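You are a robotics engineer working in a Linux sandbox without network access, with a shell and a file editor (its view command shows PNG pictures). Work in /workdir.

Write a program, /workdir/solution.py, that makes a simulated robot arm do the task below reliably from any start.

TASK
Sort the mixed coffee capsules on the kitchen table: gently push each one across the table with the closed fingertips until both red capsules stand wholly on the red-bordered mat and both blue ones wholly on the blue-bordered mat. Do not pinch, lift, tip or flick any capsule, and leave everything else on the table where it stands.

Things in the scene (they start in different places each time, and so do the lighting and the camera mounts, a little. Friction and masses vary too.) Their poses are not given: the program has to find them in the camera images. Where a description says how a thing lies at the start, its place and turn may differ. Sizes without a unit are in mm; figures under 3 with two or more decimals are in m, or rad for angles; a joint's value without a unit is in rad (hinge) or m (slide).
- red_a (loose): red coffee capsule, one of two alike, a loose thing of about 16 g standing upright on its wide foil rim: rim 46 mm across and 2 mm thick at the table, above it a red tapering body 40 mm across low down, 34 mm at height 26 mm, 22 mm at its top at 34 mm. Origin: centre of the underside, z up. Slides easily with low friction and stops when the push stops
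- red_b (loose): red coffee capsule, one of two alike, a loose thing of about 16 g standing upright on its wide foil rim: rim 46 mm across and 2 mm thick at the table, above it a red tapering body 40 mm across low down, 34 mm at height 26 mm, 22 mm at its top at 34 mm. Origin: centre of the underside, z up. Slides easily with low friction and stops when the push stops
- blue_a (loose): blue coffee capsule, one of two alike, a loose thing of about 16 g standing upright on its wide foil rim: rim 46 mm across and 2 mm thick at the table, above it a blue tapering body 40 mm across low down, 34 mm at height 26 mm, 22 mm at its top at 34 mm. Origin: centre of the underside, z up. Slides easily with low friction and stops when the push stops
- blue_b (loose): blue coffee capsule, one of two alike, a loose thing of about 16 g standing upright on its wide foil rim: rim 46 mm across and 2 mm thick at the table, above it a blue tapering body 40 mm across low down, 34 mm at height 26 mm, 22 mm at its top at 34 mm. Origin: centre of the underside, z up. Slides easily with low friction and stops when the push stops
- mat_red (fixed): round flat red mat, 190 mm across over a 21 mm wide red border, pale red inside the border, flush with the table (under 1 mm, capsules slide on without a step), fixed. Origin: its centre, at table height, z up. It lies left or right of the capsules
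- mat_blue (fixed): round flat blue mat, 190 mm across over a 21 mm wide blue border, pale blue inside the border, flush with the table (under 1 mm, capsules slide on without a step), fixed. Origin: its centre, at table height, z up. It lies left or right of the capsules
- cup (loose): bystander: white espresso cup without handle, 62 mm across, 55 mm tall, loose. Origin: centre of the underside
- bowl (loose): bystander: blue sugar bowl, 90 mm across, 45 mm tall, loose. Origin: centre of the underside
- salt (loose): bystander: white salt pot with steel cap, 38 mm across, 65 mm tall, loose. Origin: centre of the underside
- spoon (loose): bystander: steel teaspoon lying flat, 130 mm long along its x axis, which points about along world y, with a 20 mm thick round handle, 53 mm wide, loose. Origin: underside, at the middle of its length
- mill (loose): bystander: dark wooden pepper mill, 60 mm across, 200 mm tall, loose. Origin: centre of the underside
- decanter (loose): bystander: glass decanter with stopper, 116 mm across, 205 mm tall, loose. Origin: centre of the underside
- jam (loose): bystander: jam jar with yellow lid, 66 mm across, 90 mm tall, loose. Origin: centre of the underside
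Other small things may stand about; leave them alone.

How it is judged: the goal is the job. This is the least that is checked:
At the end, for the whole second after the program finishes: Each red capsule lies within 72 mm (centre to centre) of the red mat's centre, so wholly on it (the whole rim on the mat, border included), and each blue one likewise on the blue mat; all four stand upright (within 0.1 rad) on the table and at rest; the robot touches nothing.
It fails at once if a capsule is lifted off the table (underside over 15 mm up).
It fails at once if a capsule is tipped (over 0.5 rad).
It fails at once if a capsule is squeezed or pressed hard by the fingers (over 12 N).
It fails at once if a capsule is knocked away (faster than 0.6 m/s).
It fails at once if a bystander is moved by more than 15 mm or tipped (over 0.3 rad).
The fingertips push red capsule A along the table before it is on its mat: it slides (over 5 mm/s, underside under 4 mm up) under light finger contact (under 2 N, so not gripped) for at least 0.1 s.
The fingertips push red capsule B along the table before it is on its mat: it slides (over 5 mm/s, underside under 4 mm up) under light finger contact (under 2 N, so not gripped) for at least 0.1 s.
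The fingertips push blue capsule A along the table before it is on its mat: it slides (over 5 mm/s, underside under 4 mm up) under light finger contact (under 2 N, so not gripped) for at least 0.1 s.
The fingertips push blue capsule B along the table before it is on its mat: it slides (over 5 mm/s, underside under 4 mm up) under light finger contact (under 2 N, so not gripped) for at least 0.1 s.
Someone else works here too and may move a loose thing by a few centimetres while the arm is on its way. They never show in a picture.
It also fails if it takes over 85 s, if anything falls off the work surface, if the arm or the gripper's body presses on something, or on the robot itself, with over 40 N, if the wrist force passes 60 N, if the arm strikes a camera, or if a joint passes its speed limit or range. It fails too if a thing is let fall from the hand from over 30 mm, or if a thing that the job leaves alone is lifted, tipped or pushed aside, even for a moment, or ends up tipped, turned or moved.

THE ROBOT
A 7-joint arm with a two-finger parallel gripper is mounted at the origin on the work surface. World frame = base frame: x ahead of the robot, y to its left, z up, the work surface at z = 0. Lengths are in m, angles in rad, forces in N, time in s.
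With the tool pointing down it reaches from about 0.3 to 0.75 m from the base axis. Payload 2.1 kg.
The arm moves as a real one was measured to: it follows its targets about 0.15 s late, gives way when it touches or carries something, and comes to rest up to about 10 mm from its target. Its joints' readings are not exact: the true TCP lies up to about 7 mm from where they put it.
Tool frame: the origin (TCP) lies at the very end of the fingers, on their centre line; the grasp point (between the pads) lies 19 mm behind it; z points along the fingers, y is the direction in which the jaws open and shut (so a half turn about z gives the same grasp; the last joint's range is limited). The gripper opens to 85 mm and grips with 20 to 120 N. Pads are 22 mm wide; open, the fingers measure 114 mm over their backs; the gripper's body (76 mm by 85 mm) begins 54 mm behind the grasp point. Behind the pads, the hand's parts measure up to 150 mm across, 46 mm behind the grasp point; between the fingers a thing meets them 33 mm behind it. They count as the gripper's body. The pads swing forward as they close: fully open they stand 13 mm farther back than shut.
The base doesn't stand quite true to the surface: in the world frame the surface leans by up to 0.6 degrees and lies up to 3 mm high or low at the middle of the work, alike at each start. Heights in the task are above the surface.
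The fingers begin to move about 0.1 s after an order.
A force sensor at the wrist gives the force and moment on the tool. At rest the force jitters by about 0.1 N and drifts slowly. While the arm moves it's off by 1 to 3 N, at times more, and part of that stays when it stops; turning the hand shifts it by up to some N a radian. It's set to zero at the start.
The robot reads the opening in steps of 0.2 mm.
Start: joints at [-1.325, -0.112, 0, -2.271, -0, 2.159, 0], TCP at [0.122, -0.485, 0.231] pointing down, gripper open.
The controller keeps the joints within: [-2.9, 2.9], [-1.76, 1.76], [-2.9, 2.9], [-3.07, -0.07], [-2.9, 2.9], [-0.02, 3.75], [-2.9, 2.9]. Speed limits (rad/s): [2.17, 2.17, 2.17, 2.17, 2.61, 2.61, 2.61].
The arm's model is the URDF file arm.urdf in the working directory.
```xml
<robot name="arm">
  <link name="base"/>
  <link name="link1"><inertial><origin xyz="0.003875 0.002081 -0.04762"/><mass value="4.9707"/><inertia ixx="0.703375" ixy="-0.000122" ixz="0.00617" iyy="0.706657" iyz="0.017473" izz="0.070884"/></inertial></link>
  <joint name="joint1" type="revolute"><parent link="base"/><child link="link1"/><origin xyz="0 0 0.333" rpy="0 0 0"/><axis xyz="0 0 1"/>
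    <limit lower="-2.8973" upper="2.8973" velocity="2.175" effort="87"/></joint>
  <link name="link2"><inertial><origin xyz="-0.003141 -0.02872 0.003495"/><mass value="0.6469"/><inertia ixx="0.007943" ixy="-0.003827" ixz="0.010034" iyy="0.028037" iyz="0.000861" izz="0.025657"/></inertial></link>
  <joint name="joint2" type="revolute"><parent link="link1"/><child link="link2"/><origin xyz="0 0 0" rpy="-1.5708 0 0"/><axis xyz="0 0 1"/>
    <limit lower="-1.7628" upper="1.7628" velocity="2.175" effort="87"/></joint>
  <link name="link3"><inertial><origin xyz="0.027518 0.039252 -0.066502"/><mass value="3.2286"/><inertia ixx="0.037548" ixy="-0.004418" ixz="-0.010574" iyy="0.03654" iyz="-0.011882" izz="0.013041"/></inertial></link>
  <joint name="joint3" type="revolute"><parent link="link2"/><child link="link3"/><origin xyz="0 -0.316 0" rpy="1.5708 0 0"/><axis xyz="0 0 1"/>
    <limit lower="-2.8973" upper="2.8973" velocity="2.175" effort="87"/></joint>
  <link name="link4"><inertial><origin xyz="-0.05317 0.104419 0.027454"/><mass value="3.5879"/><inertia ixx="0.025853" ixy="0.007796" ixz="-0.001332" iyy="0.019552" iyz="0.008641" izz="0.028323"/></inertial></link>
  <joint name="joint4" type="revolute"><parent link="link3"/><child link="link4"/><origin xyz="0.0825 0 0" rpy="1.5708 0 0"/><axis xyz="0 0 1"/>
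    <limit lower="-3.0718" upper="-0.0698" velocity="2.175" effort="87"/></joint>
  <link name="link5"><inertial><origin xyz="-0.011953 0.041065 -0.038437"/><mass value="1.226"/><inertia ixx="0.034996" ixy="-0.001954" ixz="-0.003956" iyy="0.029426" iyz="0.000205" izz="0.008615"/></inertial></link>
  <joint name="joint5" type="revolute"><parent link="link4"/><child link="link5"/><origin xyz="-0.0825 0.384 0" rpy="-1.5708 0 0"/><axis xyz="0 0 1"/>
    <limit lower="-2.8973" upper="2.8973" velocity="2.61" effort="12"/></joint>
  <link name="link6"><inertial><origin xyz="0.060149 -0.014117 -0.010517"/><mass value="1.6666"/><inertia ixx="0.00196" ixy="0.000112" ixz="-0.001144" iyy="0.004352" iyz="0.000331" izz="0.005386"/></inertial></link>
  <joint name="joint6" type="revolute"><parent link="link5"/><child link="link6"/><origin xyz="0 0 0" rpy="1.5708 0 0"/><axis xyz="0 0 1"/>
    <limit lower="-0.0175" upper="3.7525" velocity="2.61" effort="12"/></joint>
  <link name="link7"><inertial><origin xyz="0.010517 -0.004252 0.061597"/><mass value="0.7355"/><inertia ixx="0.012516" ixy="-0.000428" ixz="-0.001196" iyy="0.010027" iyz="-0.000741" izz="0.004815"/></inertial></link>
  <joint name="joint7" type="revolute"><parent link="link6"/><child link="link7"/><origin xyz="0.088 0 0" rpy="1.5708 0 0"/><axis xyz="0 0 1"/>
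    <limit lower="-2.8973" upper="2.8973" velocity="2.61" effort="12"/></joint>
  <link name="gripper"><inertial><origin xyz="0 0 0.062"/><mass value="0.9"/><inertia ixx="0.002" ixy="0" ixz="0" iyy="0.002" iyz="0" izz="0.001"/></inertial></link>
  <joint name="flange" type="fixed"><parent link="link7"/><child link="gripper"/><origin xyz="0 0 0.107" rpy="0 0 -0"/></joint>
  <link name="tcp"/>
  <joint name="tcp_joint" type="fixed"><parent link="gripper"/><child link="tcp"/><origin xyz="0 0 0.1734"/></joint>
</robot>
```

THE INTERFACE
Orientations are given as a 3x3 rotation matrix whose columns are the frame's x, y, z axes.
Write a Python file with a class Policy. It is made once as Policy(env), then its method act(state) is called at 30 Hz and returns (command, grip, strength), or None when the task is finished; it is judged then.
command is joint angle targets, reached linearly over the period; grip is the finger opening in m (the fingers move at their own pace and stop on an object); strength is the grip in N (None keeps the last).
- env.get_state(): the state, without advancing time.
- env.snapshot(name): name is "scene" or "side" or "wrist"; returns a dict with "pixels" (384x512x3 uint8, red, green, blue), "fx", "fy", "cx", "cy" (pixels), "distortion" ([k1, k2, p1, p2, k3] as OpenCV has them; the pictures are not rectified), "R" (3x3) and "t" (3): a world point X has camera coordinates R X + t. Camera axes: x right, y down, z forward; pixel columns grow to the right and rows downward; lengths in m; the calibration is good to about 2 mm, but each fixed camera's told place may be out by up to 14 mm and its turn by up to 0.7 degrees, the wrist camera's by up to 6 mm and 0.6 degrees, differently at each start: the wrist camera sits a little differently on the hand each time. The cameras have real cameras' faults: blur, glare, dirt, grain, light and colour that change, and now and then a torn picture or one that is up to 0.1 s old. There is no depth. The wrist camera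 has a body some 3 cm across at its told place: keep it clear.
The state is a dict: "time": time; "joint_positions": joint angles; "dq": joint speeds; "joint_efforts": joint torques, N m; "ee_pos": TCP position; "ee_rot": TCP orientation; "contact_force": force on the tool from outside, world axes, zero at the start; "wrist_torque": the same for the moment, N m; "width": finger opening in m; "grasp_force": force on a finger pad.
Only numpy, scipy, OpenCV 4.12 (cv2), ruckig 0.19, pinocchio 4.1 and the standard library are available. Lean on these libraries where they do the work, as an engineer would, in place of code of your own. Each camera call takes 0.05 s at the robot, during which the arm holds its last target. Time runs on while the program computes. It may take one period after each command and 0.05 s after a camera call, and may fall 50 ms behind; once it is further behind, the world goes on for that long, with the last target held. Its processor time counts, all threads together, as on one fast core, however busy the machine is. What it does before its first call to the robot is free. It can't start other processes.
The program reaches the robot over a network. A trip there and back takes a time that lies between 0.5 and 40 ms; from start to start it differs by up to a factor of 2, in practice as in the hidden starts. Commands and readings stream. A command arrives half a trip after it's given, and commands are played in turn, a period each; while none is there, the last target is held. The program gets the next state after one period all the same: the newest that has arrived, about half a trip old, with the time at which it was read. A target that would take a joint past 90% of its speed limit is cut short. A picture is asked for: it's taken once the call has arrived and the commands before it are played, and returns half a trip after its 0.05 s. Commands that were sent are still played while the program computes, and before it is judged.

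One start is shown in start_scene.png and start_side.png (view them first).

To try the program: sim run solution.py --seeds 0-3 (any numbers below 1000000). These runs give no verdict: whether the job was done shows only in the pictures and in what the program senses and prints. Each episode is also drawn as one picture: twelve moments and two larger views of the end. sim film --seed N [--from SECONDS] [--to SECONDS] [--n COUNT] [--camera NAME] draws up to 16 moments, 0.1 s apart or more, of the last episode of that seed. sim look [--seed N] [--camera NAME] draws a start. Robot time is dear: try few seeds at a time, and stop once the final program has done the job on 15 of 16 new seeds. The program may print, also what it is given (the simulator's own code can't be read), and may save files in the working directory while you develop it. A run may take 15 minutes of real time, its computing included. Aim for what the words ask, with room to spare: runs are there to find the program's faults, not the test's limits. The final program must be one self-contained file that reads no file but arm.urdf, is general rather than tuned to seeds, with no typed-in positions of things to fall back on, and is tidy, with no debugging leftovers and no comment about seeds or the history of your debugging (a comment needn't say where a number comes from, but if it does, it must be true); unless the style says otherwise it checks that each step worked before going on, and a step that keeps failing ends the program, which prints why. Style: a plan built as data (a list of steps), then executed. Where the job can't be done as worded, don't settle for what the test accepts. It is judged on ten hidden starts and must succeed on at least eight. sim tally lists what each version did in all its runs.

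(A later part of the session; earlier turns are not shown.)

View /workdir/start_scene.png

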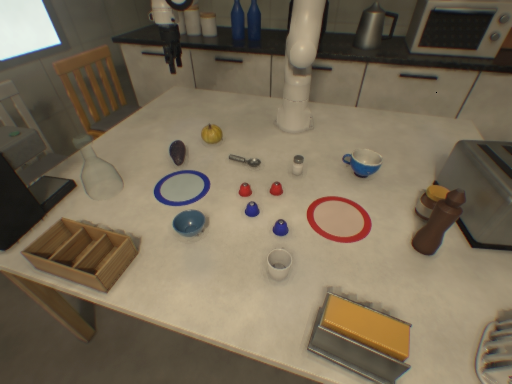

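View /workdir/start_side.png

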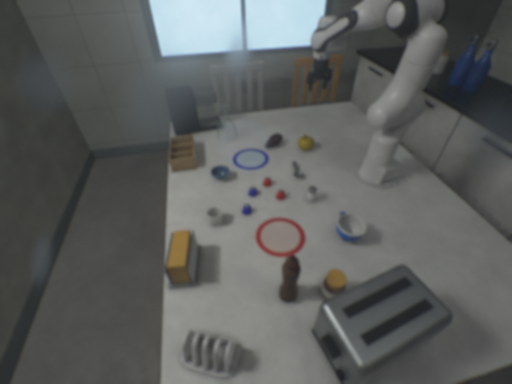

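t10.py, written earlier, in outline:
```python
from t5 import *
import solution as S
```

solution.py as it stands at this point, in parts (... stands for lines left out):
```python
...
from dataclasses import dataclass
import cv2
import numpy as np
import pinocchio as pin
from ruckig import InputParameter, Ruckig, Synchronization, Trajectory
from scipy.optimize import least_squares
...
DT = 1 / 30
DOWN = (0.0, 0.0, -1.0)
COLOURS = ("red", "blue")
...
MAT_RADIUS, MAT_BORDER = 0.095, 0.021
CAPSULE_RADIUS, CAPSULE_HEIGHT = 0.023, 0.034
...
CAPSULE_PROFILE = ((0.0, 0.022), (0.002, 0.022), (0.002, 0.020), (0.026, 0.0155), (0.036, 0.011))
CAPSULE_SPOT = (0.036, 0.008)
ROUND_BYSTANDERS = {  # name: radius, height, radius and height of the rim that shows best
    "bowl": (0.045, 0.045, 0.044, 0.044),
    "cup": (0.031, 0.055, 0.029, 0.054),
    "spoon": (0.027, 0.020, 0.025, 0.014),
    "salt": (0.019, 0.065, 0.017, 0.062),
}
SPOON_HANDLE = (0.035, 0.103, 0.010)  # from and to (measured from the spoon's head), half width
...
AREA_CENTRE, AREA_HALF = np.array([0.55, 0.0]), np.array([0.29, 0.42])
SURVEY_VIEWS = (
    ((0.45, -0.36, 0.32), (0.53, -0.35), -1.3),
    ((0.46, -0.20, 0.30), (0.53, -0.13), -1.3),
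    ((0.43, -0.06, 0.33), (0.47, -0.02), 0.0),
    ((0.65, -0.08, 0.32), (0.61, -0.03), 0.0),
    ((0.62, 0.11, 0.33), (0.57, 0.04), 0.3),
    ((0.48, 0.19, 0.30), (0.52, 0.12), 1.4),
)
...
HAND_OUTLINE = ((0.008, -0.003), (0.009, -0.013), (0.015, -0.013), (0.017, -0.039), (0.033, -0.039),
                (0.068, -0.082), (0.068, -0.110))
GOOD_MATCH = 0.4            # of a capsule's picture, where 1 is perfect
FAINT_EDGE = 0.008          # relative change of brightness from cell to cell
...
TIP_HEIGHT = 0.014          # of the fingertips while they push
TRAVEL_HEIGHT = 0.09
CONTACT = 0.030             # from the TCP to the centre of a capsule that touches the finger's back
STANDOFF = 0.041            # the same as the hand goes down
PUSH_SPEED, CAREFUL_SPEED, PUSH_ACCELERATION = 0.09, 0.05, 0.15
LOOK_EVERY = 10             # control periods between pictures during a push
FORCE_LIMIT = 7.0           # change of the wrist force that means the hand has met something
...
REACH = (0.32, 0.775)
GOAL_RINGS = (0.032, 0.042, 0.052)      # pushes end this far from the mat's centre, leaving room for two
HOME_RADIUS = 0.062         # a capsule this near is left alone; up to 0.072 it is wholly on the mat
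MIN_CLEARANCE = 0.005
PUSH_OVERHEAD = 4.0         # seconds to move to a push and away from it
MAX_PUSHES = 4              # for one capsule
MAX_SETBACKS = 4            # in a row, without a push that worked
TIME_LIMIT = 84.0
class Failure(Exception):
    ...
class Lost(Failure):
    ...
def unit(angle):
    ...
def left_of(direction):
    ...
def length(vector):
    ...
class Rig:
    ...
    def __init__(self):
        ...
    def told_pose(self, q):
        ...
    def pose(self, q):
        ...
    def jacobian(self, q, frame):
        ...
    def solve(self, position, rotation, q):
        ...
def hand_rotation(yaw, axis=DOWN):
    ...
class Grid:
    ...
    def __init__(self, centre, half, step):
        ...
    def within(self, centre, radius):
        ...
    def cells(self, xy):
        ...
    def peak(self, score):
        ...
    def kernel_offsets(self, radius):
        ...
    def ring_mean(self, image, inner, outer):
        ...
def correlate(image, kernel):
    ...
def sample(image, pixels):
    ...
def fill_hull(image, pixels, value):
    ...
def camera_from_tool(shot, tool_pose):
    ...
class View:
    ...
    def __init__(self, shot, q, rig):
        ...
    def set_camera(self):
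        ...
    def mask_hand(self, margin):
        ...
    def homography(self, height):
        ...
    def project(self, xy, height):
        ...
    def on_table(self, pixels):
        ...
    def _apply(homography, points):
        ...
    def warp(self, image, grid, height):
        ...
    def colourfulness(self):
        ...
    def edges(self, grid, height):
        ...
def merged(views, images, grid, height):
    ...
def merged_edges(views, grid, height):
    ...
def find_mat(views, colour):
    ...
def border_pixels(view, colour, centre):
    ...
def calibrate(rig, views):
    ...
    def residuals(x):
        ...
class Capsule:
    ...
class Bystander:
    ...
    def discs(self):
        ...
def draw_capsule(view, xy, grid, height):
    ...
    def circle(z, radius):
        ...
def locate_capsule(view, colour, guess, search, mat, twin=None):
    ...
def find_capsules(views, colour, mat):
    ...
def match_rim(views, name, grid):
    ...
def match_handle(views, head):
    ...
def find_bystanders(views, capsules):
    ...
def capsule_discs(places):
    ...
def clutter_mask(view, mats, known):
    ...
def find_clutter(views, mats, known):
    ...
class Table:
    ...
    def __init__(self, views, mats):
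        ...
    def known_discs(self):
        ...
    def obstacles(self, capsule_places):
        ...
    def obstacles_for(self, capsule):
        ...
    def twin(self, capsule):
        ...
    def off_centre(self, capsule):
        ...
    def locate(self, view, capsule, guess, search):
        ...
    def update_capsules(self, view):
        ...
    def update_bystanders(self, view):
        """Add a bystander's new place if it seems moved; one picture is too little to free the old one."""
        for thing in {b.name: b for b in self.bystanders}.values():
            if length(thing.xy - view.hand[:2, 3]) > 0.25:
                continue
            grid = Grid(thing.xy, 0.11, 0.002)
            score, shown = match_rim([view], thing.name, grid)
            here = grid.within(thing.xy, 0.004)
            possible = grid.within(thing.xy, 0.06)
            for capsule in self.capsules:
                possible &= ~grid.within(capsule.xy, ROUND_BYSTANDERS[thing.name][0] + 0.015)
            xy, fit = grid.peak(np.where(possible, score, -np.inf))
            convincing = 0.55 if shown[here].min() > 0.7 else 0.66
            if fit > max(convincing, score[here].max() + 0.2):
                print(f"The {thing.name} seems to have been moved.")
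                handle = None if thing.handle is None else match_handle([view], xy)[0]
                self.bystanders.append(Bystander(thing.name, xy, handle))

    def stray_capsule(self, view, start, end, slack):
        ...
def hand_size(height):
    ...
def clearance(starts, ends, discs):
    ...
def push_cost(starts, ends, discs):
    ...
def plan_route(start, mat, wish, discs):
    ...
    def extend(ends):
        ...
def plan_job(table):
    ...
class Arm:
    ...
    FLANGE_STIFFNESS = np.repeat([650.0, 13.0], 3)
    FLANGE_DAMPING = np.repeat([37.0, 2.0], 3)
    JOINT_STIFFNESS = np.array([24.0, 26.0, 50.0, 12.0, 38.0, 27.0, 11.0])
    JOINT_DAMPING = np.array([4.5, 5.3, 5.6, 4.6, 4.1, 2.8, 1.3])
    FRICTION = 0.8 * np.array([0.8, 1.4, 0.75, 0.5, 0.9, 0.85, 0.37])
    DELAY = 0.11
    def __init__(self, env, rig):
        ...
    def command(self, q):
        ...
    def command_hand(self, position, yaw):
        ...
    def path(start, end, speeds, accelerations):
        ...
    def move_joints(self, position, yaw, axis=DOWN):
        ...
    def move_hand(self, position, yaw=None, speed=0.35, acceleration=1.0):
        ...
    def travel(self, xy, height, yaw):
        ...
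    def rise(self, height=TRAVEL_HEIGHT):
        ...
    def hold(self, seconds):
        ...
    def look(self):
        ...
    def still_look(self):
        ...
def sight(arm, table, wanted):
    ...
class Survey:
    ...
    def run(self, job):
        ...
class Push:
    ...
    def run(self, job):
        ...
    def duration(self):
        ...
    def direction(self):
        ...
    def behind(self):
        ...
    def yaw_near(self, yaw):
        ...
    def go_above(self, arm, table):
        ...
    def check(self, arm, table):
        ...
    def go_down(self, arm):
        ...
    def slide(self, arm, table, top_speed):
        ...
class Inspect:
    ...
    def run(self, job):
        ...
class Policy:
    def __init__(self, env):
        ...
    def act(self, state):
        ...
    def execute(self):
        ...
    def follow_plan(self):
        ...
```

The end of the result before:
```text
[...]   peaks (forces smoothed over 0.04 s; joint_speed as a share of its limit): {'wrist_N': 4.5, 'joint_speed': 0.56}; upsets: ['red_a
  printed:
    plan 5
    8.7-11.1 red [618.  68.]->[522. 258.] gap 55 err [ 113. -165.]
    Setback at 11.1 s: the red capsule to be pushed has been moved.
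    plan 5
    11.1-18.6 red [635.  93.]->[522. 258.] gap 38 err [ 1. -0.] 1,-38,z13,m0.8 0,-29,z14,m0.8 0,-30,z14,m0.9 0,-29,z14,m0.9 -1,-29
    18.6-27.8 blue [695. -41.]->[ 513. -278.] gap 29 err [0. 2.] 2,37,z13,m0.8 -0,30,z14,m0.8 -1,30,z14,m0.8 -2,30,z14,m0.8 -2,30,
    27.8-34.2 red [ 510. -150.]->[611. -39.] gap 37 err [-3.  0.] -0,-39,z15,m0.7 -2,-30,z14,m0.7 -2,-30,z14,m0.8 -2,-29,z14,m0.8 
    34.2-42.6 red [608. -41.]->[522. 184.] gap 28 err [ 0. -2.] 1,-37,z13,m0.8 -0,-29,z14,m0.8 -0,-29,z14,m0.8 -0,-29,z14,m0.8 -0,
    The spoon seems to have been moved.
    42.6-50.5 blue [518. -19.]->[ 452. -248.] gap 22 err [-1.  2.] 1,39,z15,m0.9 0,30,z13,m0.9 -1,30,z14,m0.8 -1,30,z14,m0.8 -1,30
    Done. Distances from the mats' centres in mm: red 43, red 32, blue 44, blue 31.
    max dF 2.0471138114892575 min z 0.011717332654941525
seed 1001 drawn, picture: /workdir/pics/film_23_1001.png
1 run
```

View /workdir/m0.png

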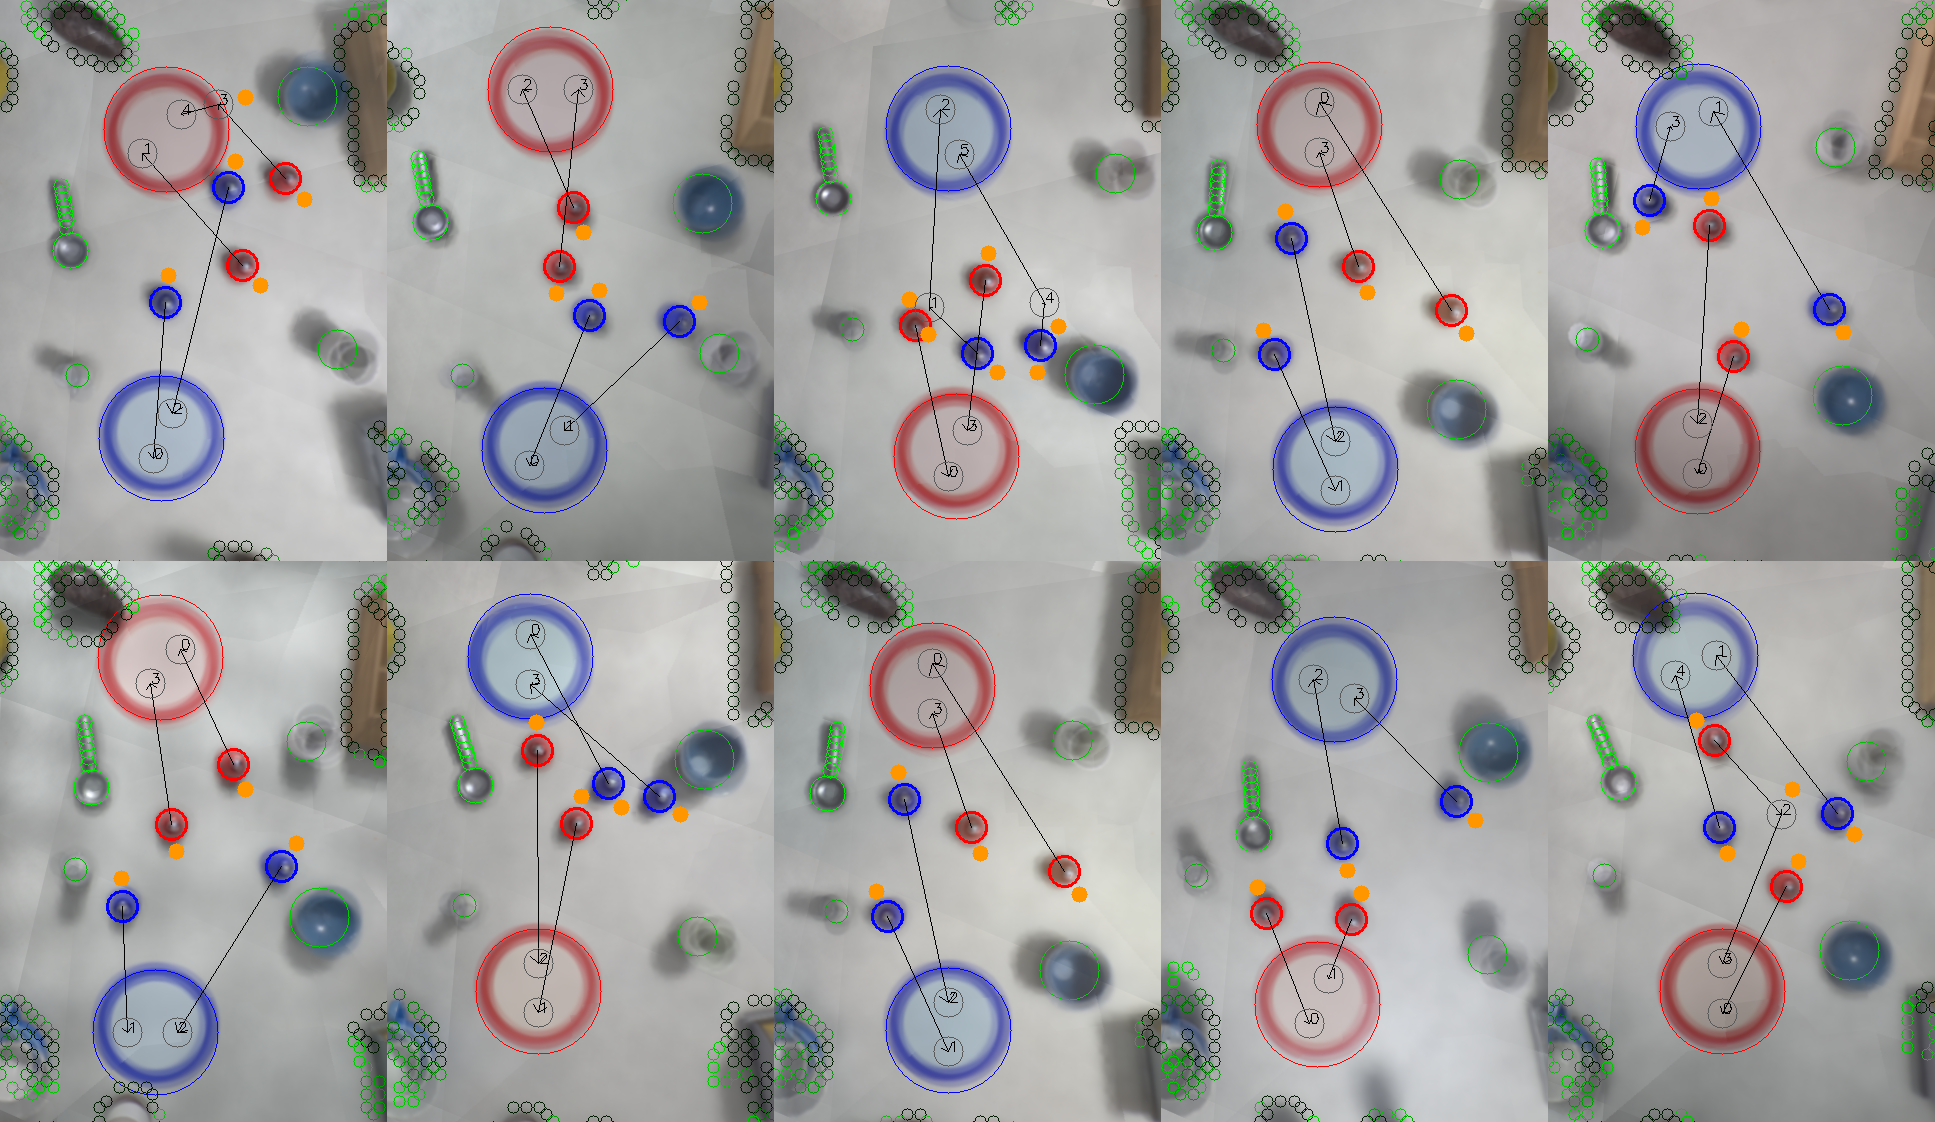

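```bash
cd /workdir; cat > t14.py <<'E'
from t10 import *
for rig,V,rest in list(surveys())[-1:]:
    T=Table(V,calibrate(rig,V))
    for s in rest:
        if length(s[1]['dq'])>.08: continue
        v=View(s[0],s[1]['joint_positions'],rig); n=len(T.bystanders); T.update_bystanders(v)
        if len(T.bystanders)>n:
            b=T.bystanders.pop(); print(s[1]['time'],v.hand[:3,3]*1e3,(b.xy-[x for x in T.bystanders if x.name==b.name][0].xy)*1e3); cv2.imwrite('m.png',s[0]['pixels'][...,::-1])
E
python t14.py
```

View /workdir/m.png

```text
The spoon seems to have been moved.
43.9333 [530.1  18.6  89.6] [7.9 7.7]
```

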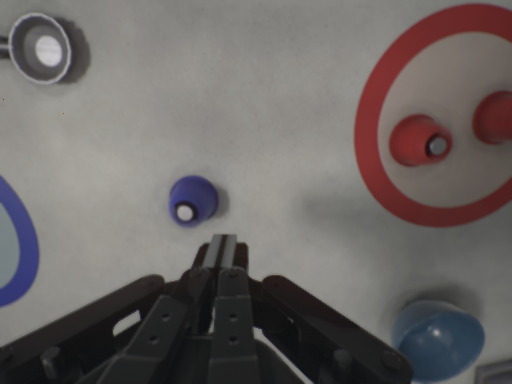

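```bash
cd /workdir; sed -i 's/here = grid.within(thing.xy, 0.004)/here = grid.within(thing.xy, 0.008)/' solution.py; python t14.py; python t8.py 10; md5sum solution.py; awk 'length>120' solution.py; sim run solution.py --seeds 2000-2003
cat > diff.py <<'E'
import subprocess,sys,cv2,numpy as np,glob,os
T=[]
for s in sys.argv[1:]:
    f=subprocess.run(['sim','film','--seed',s,'--n','2','--camera','scene'],capture_output=True,text=True).stdout.split()[-1]
    im=cv2.imread(f); a,b=im[:,:600],im[:,600:]
    d=cv2.GaussianBlur(a.astype(np.float32)/np.median(a[200:300,200:400],(0,1))-b/np.median(b[200:300,200:400],(0,1)),(0,0),1)
    e=cv2.imread(max(glob.glob(f'pics/film_*_{s}.png'),key=os.path.getmtime))[675:,:600]
    T.append(np.hstack([a[110:370],b[110:370],(128+d*250).clip(0,255).astype(np.uint8)[110:370],cv2.resize(e,(347,260))]))
cv2.imwrite('m.png',np.vstack(T))
E
python diff.py 2000 2001 2002 2003
```

View /workdir/m.png

```text
Counter({('found', 'stray'): 228, ('salt', True): 26, ('bowl', True): 21, ('unseen', 'stray'): 14, ('spoon', True): 14, ('found', 'nostray'): 10, ('bowl', False): 9, ('spoon', False): 6, ('salt', False): 4, ('cup', True): 3, ('cup', False): 2})
3536f5767b9fa33df9d1263cbbd879f8  solution.py
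    alike = (grid.within(mat, scale * MAT_RADIUS + 0.002) & ~grid.within(mat, scale * (MAT_RADIUS - MAT_BORDER) - 0.002))
seed 2000: ran (48.88 s, 0.92 s of it while the program computed)
  peaks (forces smoothed over 0.04 s; joint_speed as a share of its limit): {'wrist_N': 4.5, 'joint_speed': 0.78}; upsets: ['red_a was moved 18 mm at 10.2 s']
  printed:
    Done. Distances from the mats' centres in mm: red 44, red 39, blue 34, blue 42.
seed 2001: ran (60.18 s, 1.56 s of it while the program computed)
  peaks (forces smoothed over 0.04 s; joint_speed as a share of its limit): {'wrist_N': 4.5, 'joint_speed': 0.67}
  printed:
    Done. Distances from the mats' centres in mm: red 30, red 41, blue 30, blue 43.
seed 2002: ran (55.06 s, 1.1 s of it while the program computed)
  peaks (forces smoothed over 0.04 s; joint_speed as a share of its limit): {'wrist_N': 4.5, 'joint_speed': 0.56}
  printed:
    Done. Distances from the mats' centres in mm: red 32, red 44, blue 31, blue 42.
seed 2003: ran (56.69 s, 0.92 s of it while the program computed)
  peaks (forces smoothed over 0.04 s; joint_speed as a share of its limit): {'wrist_N': 4.5, 'joint_speed': 0.62}
  printed:
    Done. Distances from the mats' centres in mm: red 46, red 31, blue 42, blue 31.
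seed 2000 drawn, picture: /workdir/pics/film_27_2000.png
seed 2001 drawn, picture: /workdir/pics/film_27_2001.png
seed 2002 drawn, picture: /workdir/pics/film_27_2002.png
seed 2003 drawn, picture: /workdir/pics/film_27_2003.png
4 run
```

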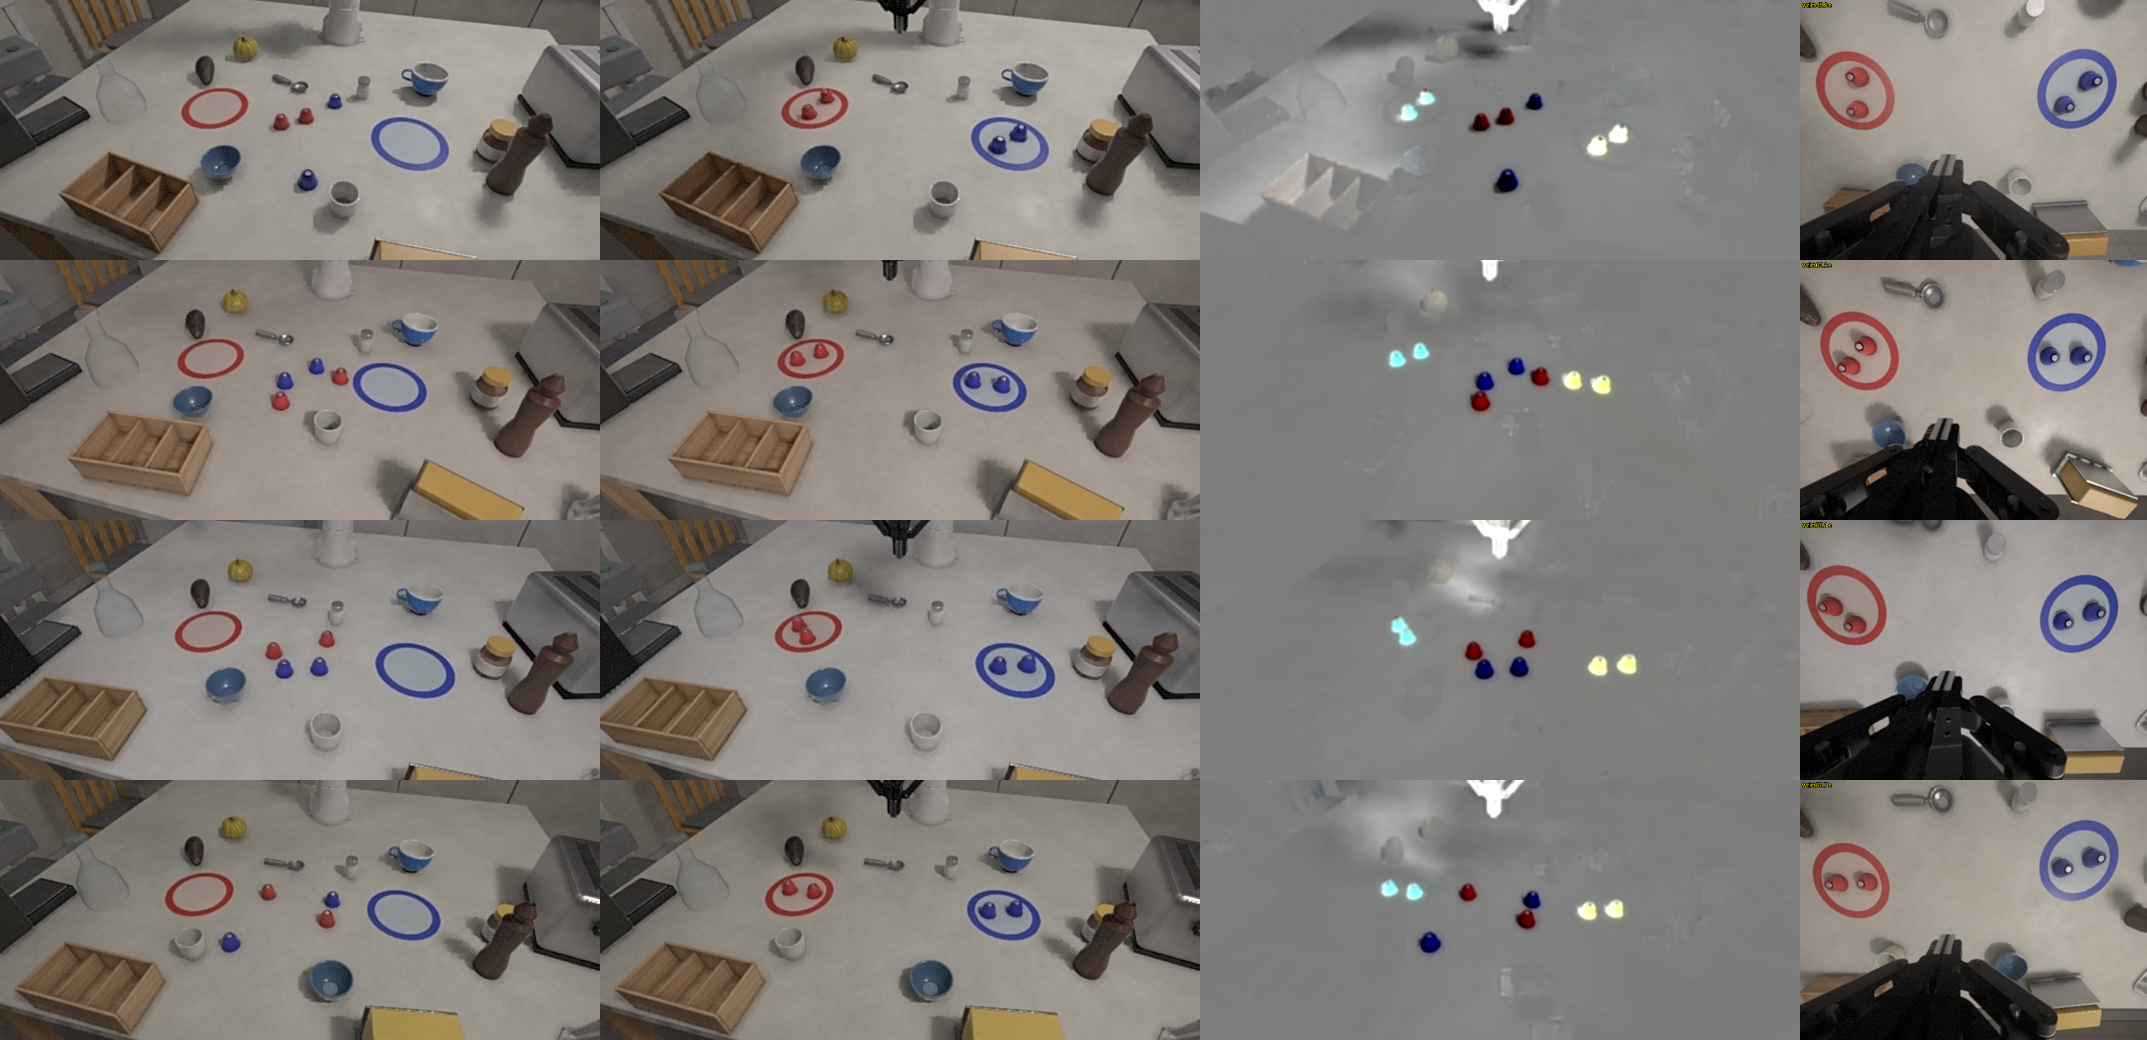

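```bash
cd /workdir; sim run solution.py --seeds 2004-2009 | grep -v drawn; python diff.py 2004 2005 2006 2007 2008 2009
```

View /workdir/m.png

```text
seed 2004: ran (46.83 s, 0.67 s of it while the program computed)
  peaks (forces smoothed over 0.04 s; joint_speed as a share of its limit): {'wrist_N': 4.5, 'joint_speed': 0.56}; upsets: ['red_a was moved 35 mm at 10.0 s']
  printed:
    Done. Distances from the mats' centres in mm: red 43, red 32, blue 30, blue 44.
seed 2005: ran (44.59 s, 0.97 s of it while the program computed)
  peaks (forces smoothed over 0.04 s; joint_speed as a share of its limit): {'wrist_N': 4.5, 'joint_speed': 0.56}; upsets: ['red_a was moved 27 mm at 10.1 s']
  printed:
    Setback at 10.8 s: the red capsule to be pushed has been moved.
    Done. Distances from the mats' centres in mm: red 29, red 43, blue 30, blue 39.
seed 2006: ran (67.48 s, 1.78 s of it while the program computed)
  peaks (forces smoothed over 0.04 s; joint_speed as a share of its limit): {'wrist_N': 4.5, 'joint_speed': 0.58}; upsets: ['red_a was moved 24 mm at 10.8 s']
  printed:
    Setback at 21.4 s: the red capsule to be pushed has been moved.
    Done. Distances from the mats' centres in mm: red 29, red 43, blue 41, blue 32.
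seed 2007: ran (45.83 s, 0.82 s of it while the program computed)
  peaks (forces smoothed over 0.04 s; joint_speed as a share of its limit): {'wrist_N': 4.5, 'joint_speed': 0.65}; upsets: ['red_a was moved 34 mm at 10.4 s']
  printed:
    Done. Distances from the mats' centres in mm: red 43, red 34, blue 29, blue 45.
seed 2008: ran (49.85 s, 0.78 s of it while the program computed)
  peaks (forces smoothed over 0.04 s; joint_speed as a share of its limit): {'wrist_N': 4.57, 'joint_speed': 0.57}
  printed:
    Done. Distances from the mats' centres in mm: red 33, red 40, blue 44, blue 33.
seed 2009: ran (57.25 s, 0.95 s of it while the program computed)
  peaks (forces smoothed over 0.04 s; joint_speed as a share of its limit): {'wrist_N': 4.56, 'joint_speed': 0.57}; upsets: ['red_a was moved 31 mm at 10.1 s']
  printed:
    Setback at 30.2 s: the way of the blue capsule is no longer free.
    Done. Distances from the mats' centres in mm: red 39, red 45, blue 31, blue 44.
6 run
```

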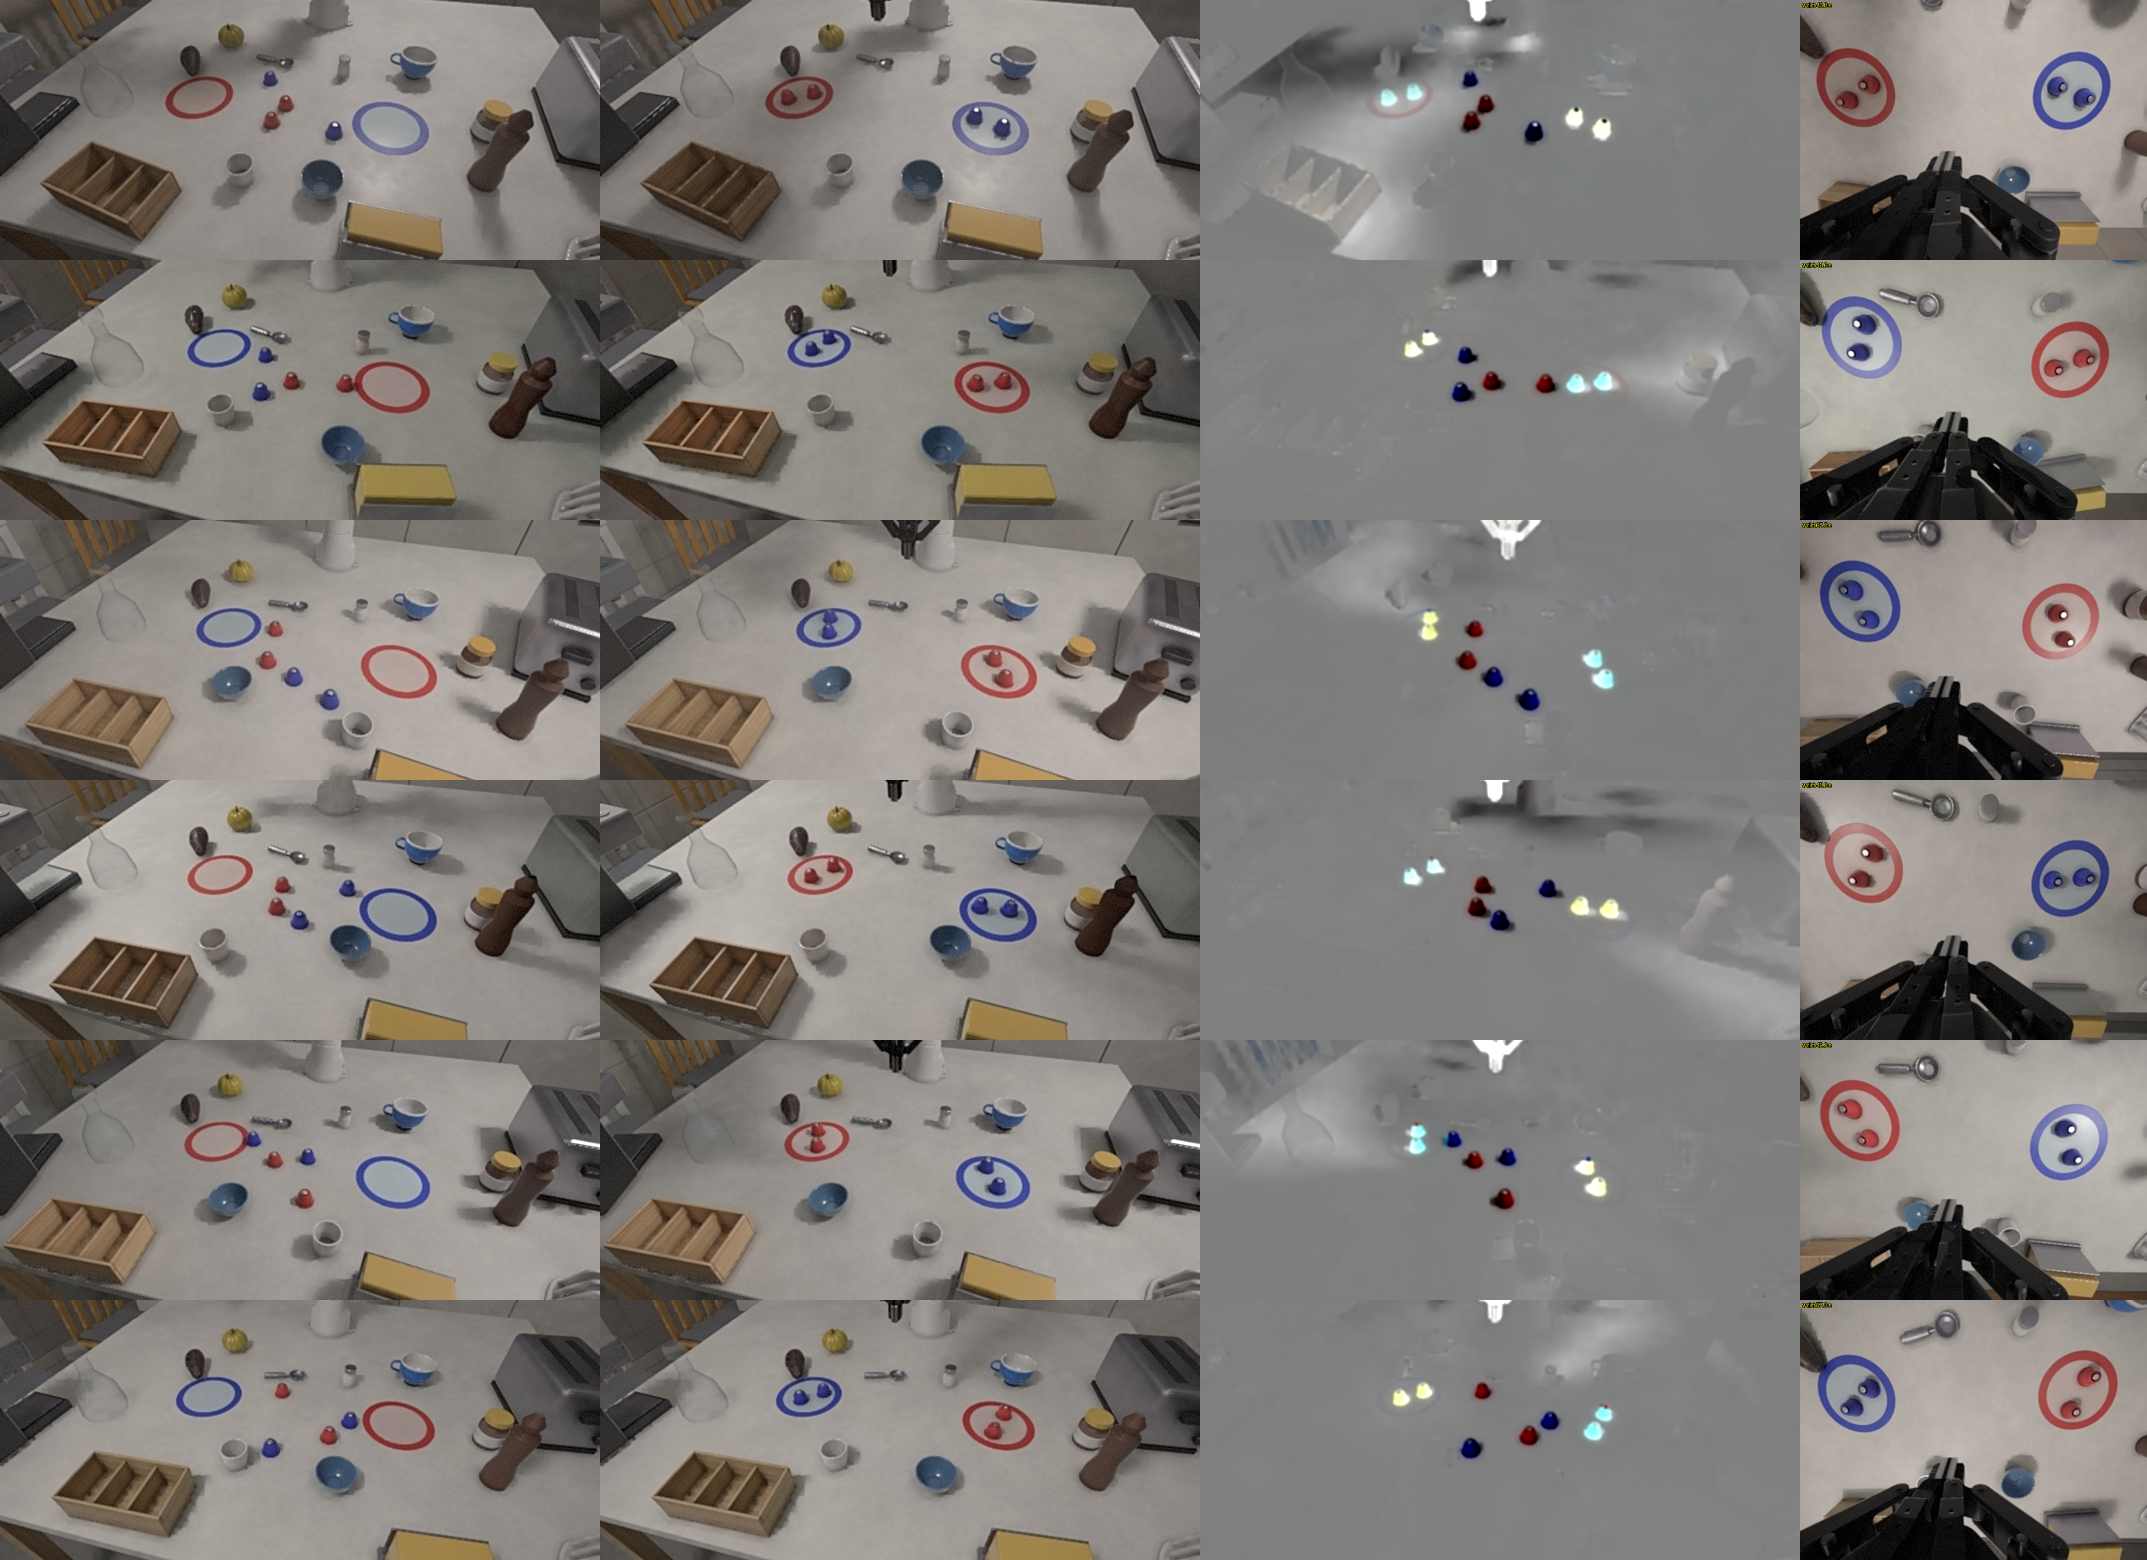

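```bash
cd /workdir; sim run solution.py --seeds 2010-2015 | grep -v drawn; python diff.py 2010 2011 2012 2013 2014 2015; md5sum solution.py; sim tally | tail -30
```

View /workdir/m.png

```text
seed 2010: ran (53.47 s, 1.21 s of it while the program computed)
  peaks (forces smoothed over 0.04 s; joint_speed as a share of its limit): {'wrist_N': 4.49, 'joint_speed': 0.58}
  printed:
    Done. Distances from the mats' centres in mm: red 41, red 32, blue 32, blue 43.
seed 2011: ran (52.78 s, 1.07 s of it while the program computed)
  peaks (forces smoothed over 0.04 s; joint_speed as a share of its limit): {'wrist_N': 4.57, 'joint_speed': 0.57}; upsets: ['red_a was moved 30 mm at 10.4 s']
  printed:
    Setback at 27.4 s: the way of the red capsule is no longer free.
    Done. Distances from the mats' centres in mm: red 30, red 44, blue 45, blue 33.
seed 2012: ran (62.44 s, 1.1 s of it while the program computed)
  peaks (forces smoothed over 0.04 s; joint_speed as a share of its limit): {'wrist_N': 4.5, 'joint_speed': 0.59}
  printed:
    Done. Distances from the mats' centres in mm: red 42, red 30, blue 42, blue 40.
seed 2013: ran (48.15 s, 1.03 s of it while the program computed)
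  peaks (forces smoothed over 0.04 s; joint_speed as a share of its limit): {'wrist_N': 4.57, 'joint_speed': 0.66}; upsets: ['red_a was moved 24 mm at 10.6 s']
  printed:
    Setback at 28.6 s: the red capsule to be pushed has been moved.
    Done. Distances from the mats' centres in mm: red 37, red 43, blue 43, blue 30.
seed 2014: ran (51.64 s, 1.32 s of it while the program computed)
  peaks (forces smoothed over 0.04 s; joint_speed as a share of its limit): {'wrist_N': 4.5, 'joint_speed': 0.56}; upsets: ['red_a was moved 28 mm at 10.2 s']
  printed:
    Setback at 11.1 s: the red capsule to be pushed has been moved.
    Done. Distances from the mats' centres in mm: red 29, red 42, blue 28, blue 43.
seed 2015: ran (55.59 s, 1.33 s of it while the program computed)
  peaks (forces smoothed over 0.04 s; joint_speed as a share of its limit): {'wrist_N': 4.5, 'joint_speed': 0.67}; upsets: ['red_a was moved 31 mm at 13.5 s']
  printed:
    Setback at 21.6 s: the red capsule to be pushed has been moved.
    Done. Distances from the mats' centres in mm: red 34, red 47, blue 51, blue 33.
6 run
3536f5767b9fa33df9d1263cbbd879f8  solution.py
version 1, probe.py: 2 runs, on seeds 1-2; peak wrist force 2 N, highest fall 0 mm, largest shift of a thing to be left alone 0 mm
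version 2, probe.py: 5 runs, on seeds 8,14,20-22; peak wrist force 7 N, highest fall 0 mm, largest shift of a thing to be left alone 0 mm
version 3, dev.py: 1 runs, on seeds 8; peak wrist force 4 N, highest fall 0 mm, largest shift of a thing to be left alone 0 mm
version 4, touch.py: 1 runs, on seeds 1; peak wrist force 8 N, highest fall 0 mm, largest shift of a thing to be left alone 0 mm
version 5, dev.py: 3 runs, on seeds 20-22; peak wrist force 5 N, highest fall 0 mm, largest shift of a thing to be left alone 0 mm
version 6, dev.py: 4 runs, on seeds 7,11-12,25; peak wrist force 5 N, highest fall 0 mm, largest shift of a thing to be left alone 0 mm
version 7, dev.py: 2 runs, on seeds 2,7; peak wrist force 4 N, highest fall 0 mm, largest shift of a thing to be left alone 0 mm
version 8, solution.py: 4 runs, on seeds 1000-1003; peak wrist force 4 N, highest fall 0 mm, largest shift of a thing to be left alone 0 mm
version 9, dev.py: 1 runs, on seeds 1001; peak wrist force 4 N, highest fall 0 mm, largest shift of a thing to be left alone 0 mm
version 10, solution.py as it stands: 16 runs, on seeds 2000-2015; peak wrist force 5 N, highest fall 0 mm, largest shift of a thing to be left alone 0 mm
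```

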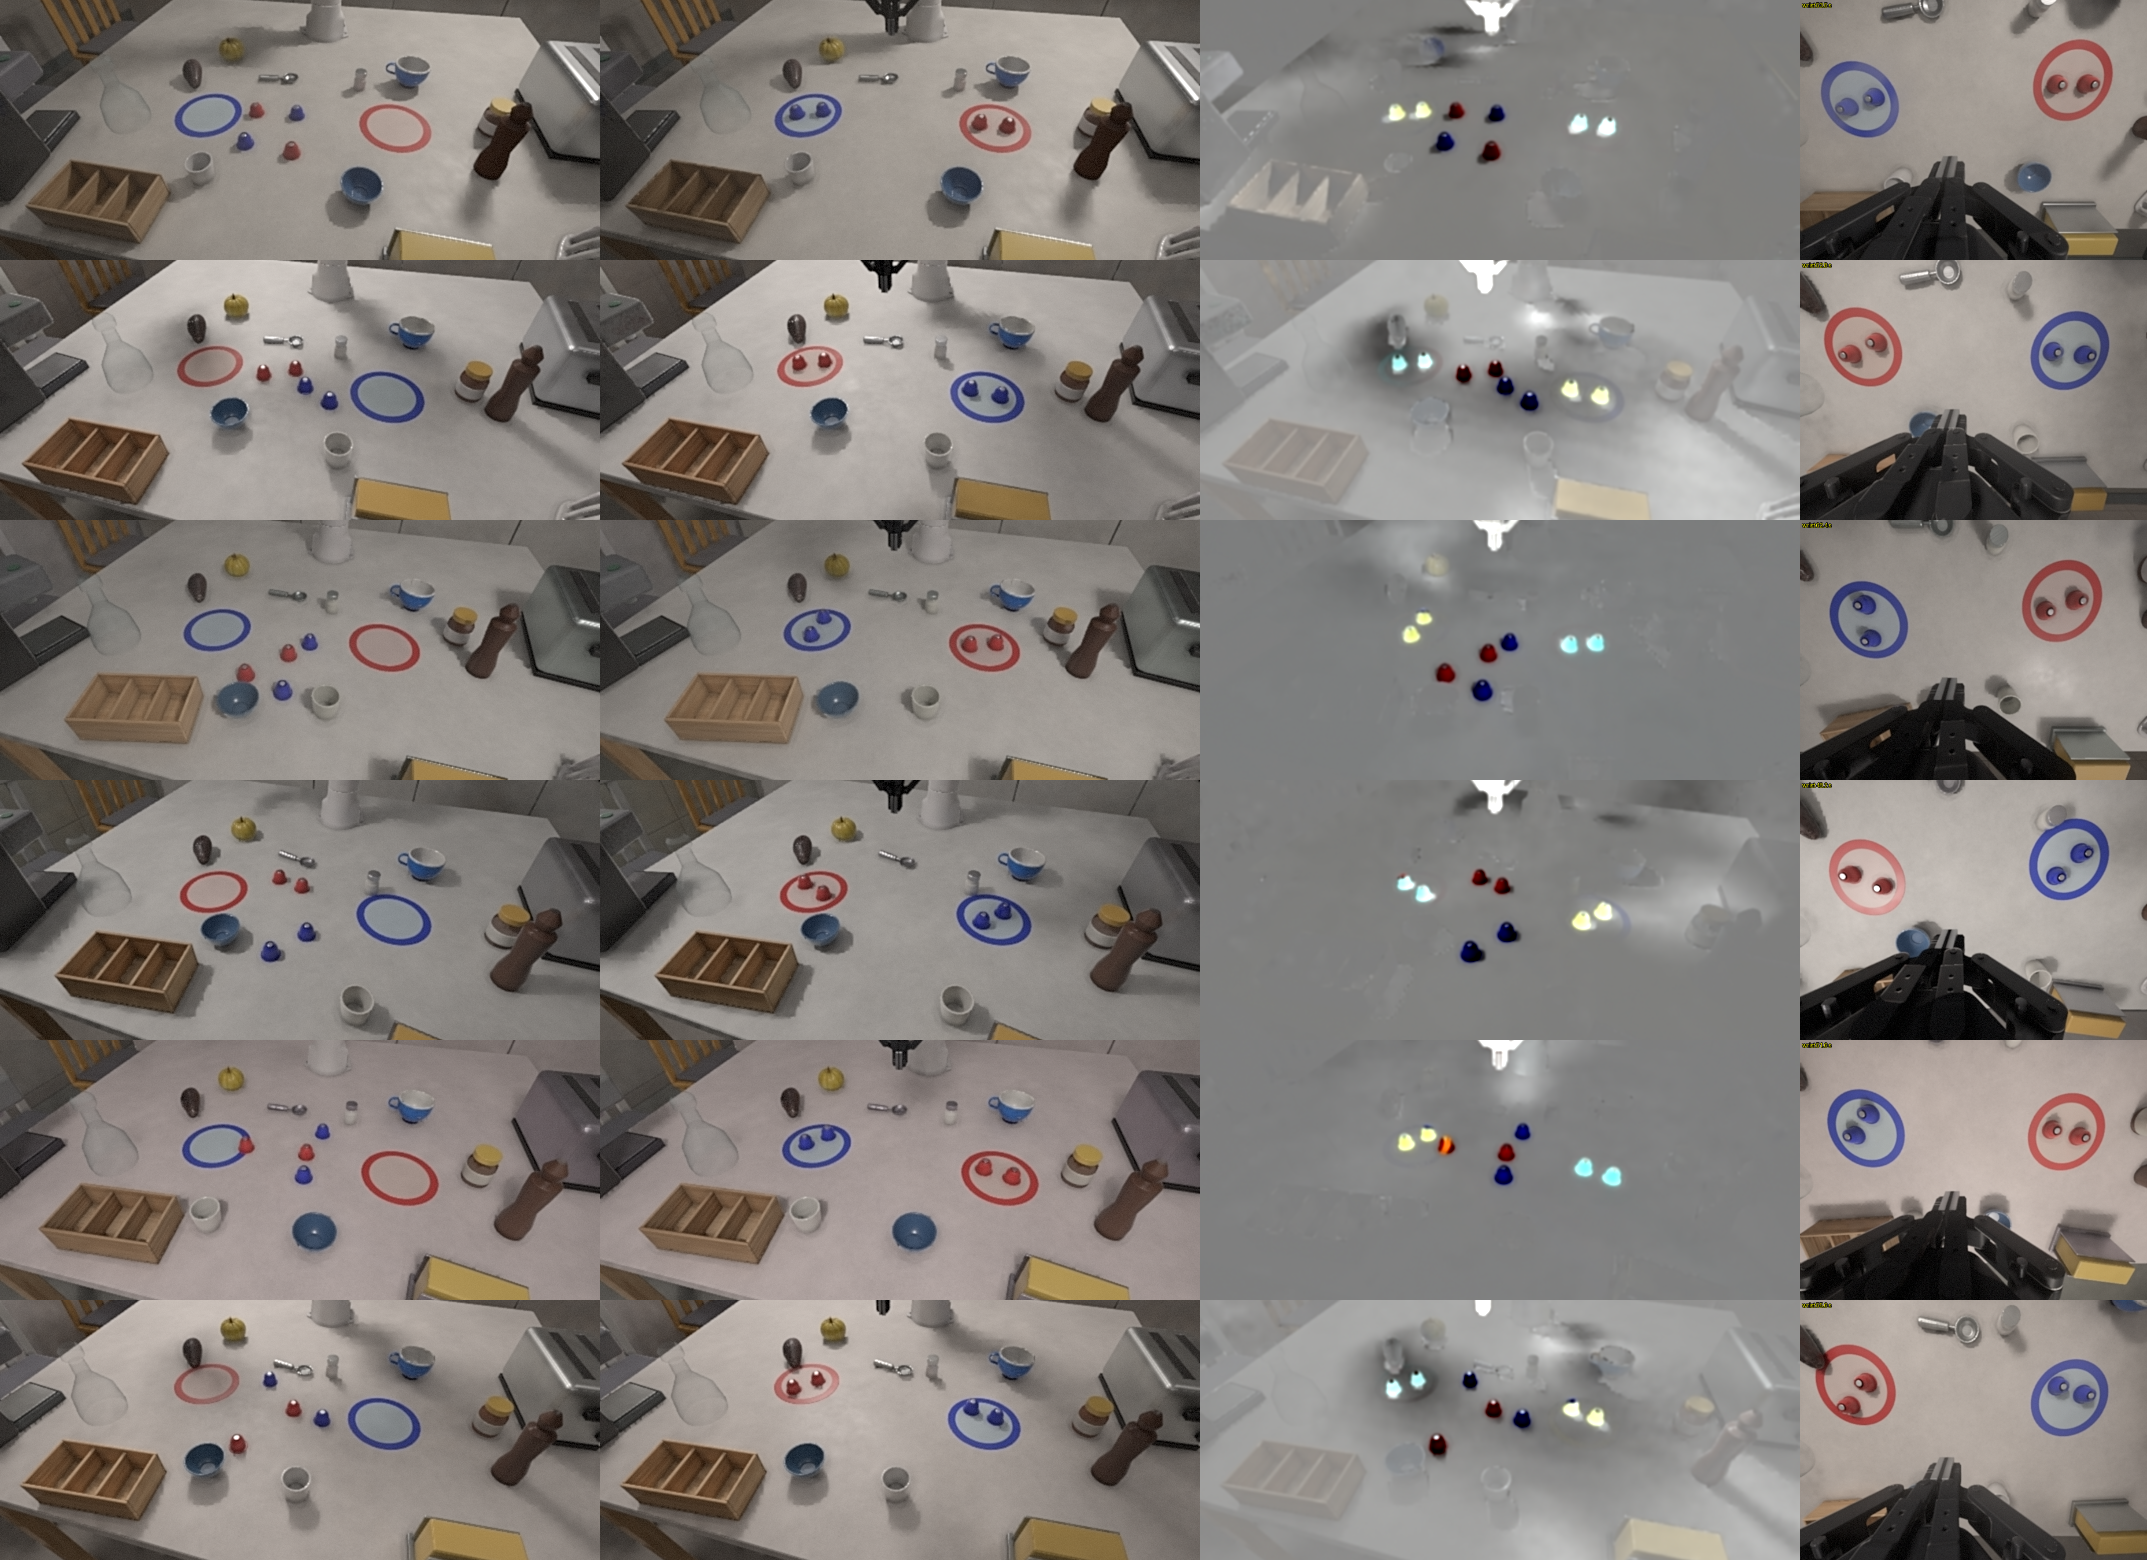

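```bash
cd /workdir; grep -niE "seed|debug|pickle|open\(" solution.py; grep -n "print(" solution.py; mkdir -p scratch; mv a.py arm*.npy armfit.py dev.py diff.py eff.py fuzz.py m*.png p1_head.py probe.py r1.py t[0-9]*.py tail.py touch.py tune.py v.py vis.py data old scratch/; ls; md5sum solution.py
```

```text
594:                print(f"The {thing.name} seems to have been moved.")
973:        print((yield from self.follow_plan()))
988:                print(f"Setback at {self.arm.state['time']:.1f} s: {failure}.")
arm.urdf
pics
scratch
solution.py
start_scene.png
start_side.png
3536f5767b9fa33df9d1263cbbd879f8  solution.py
```

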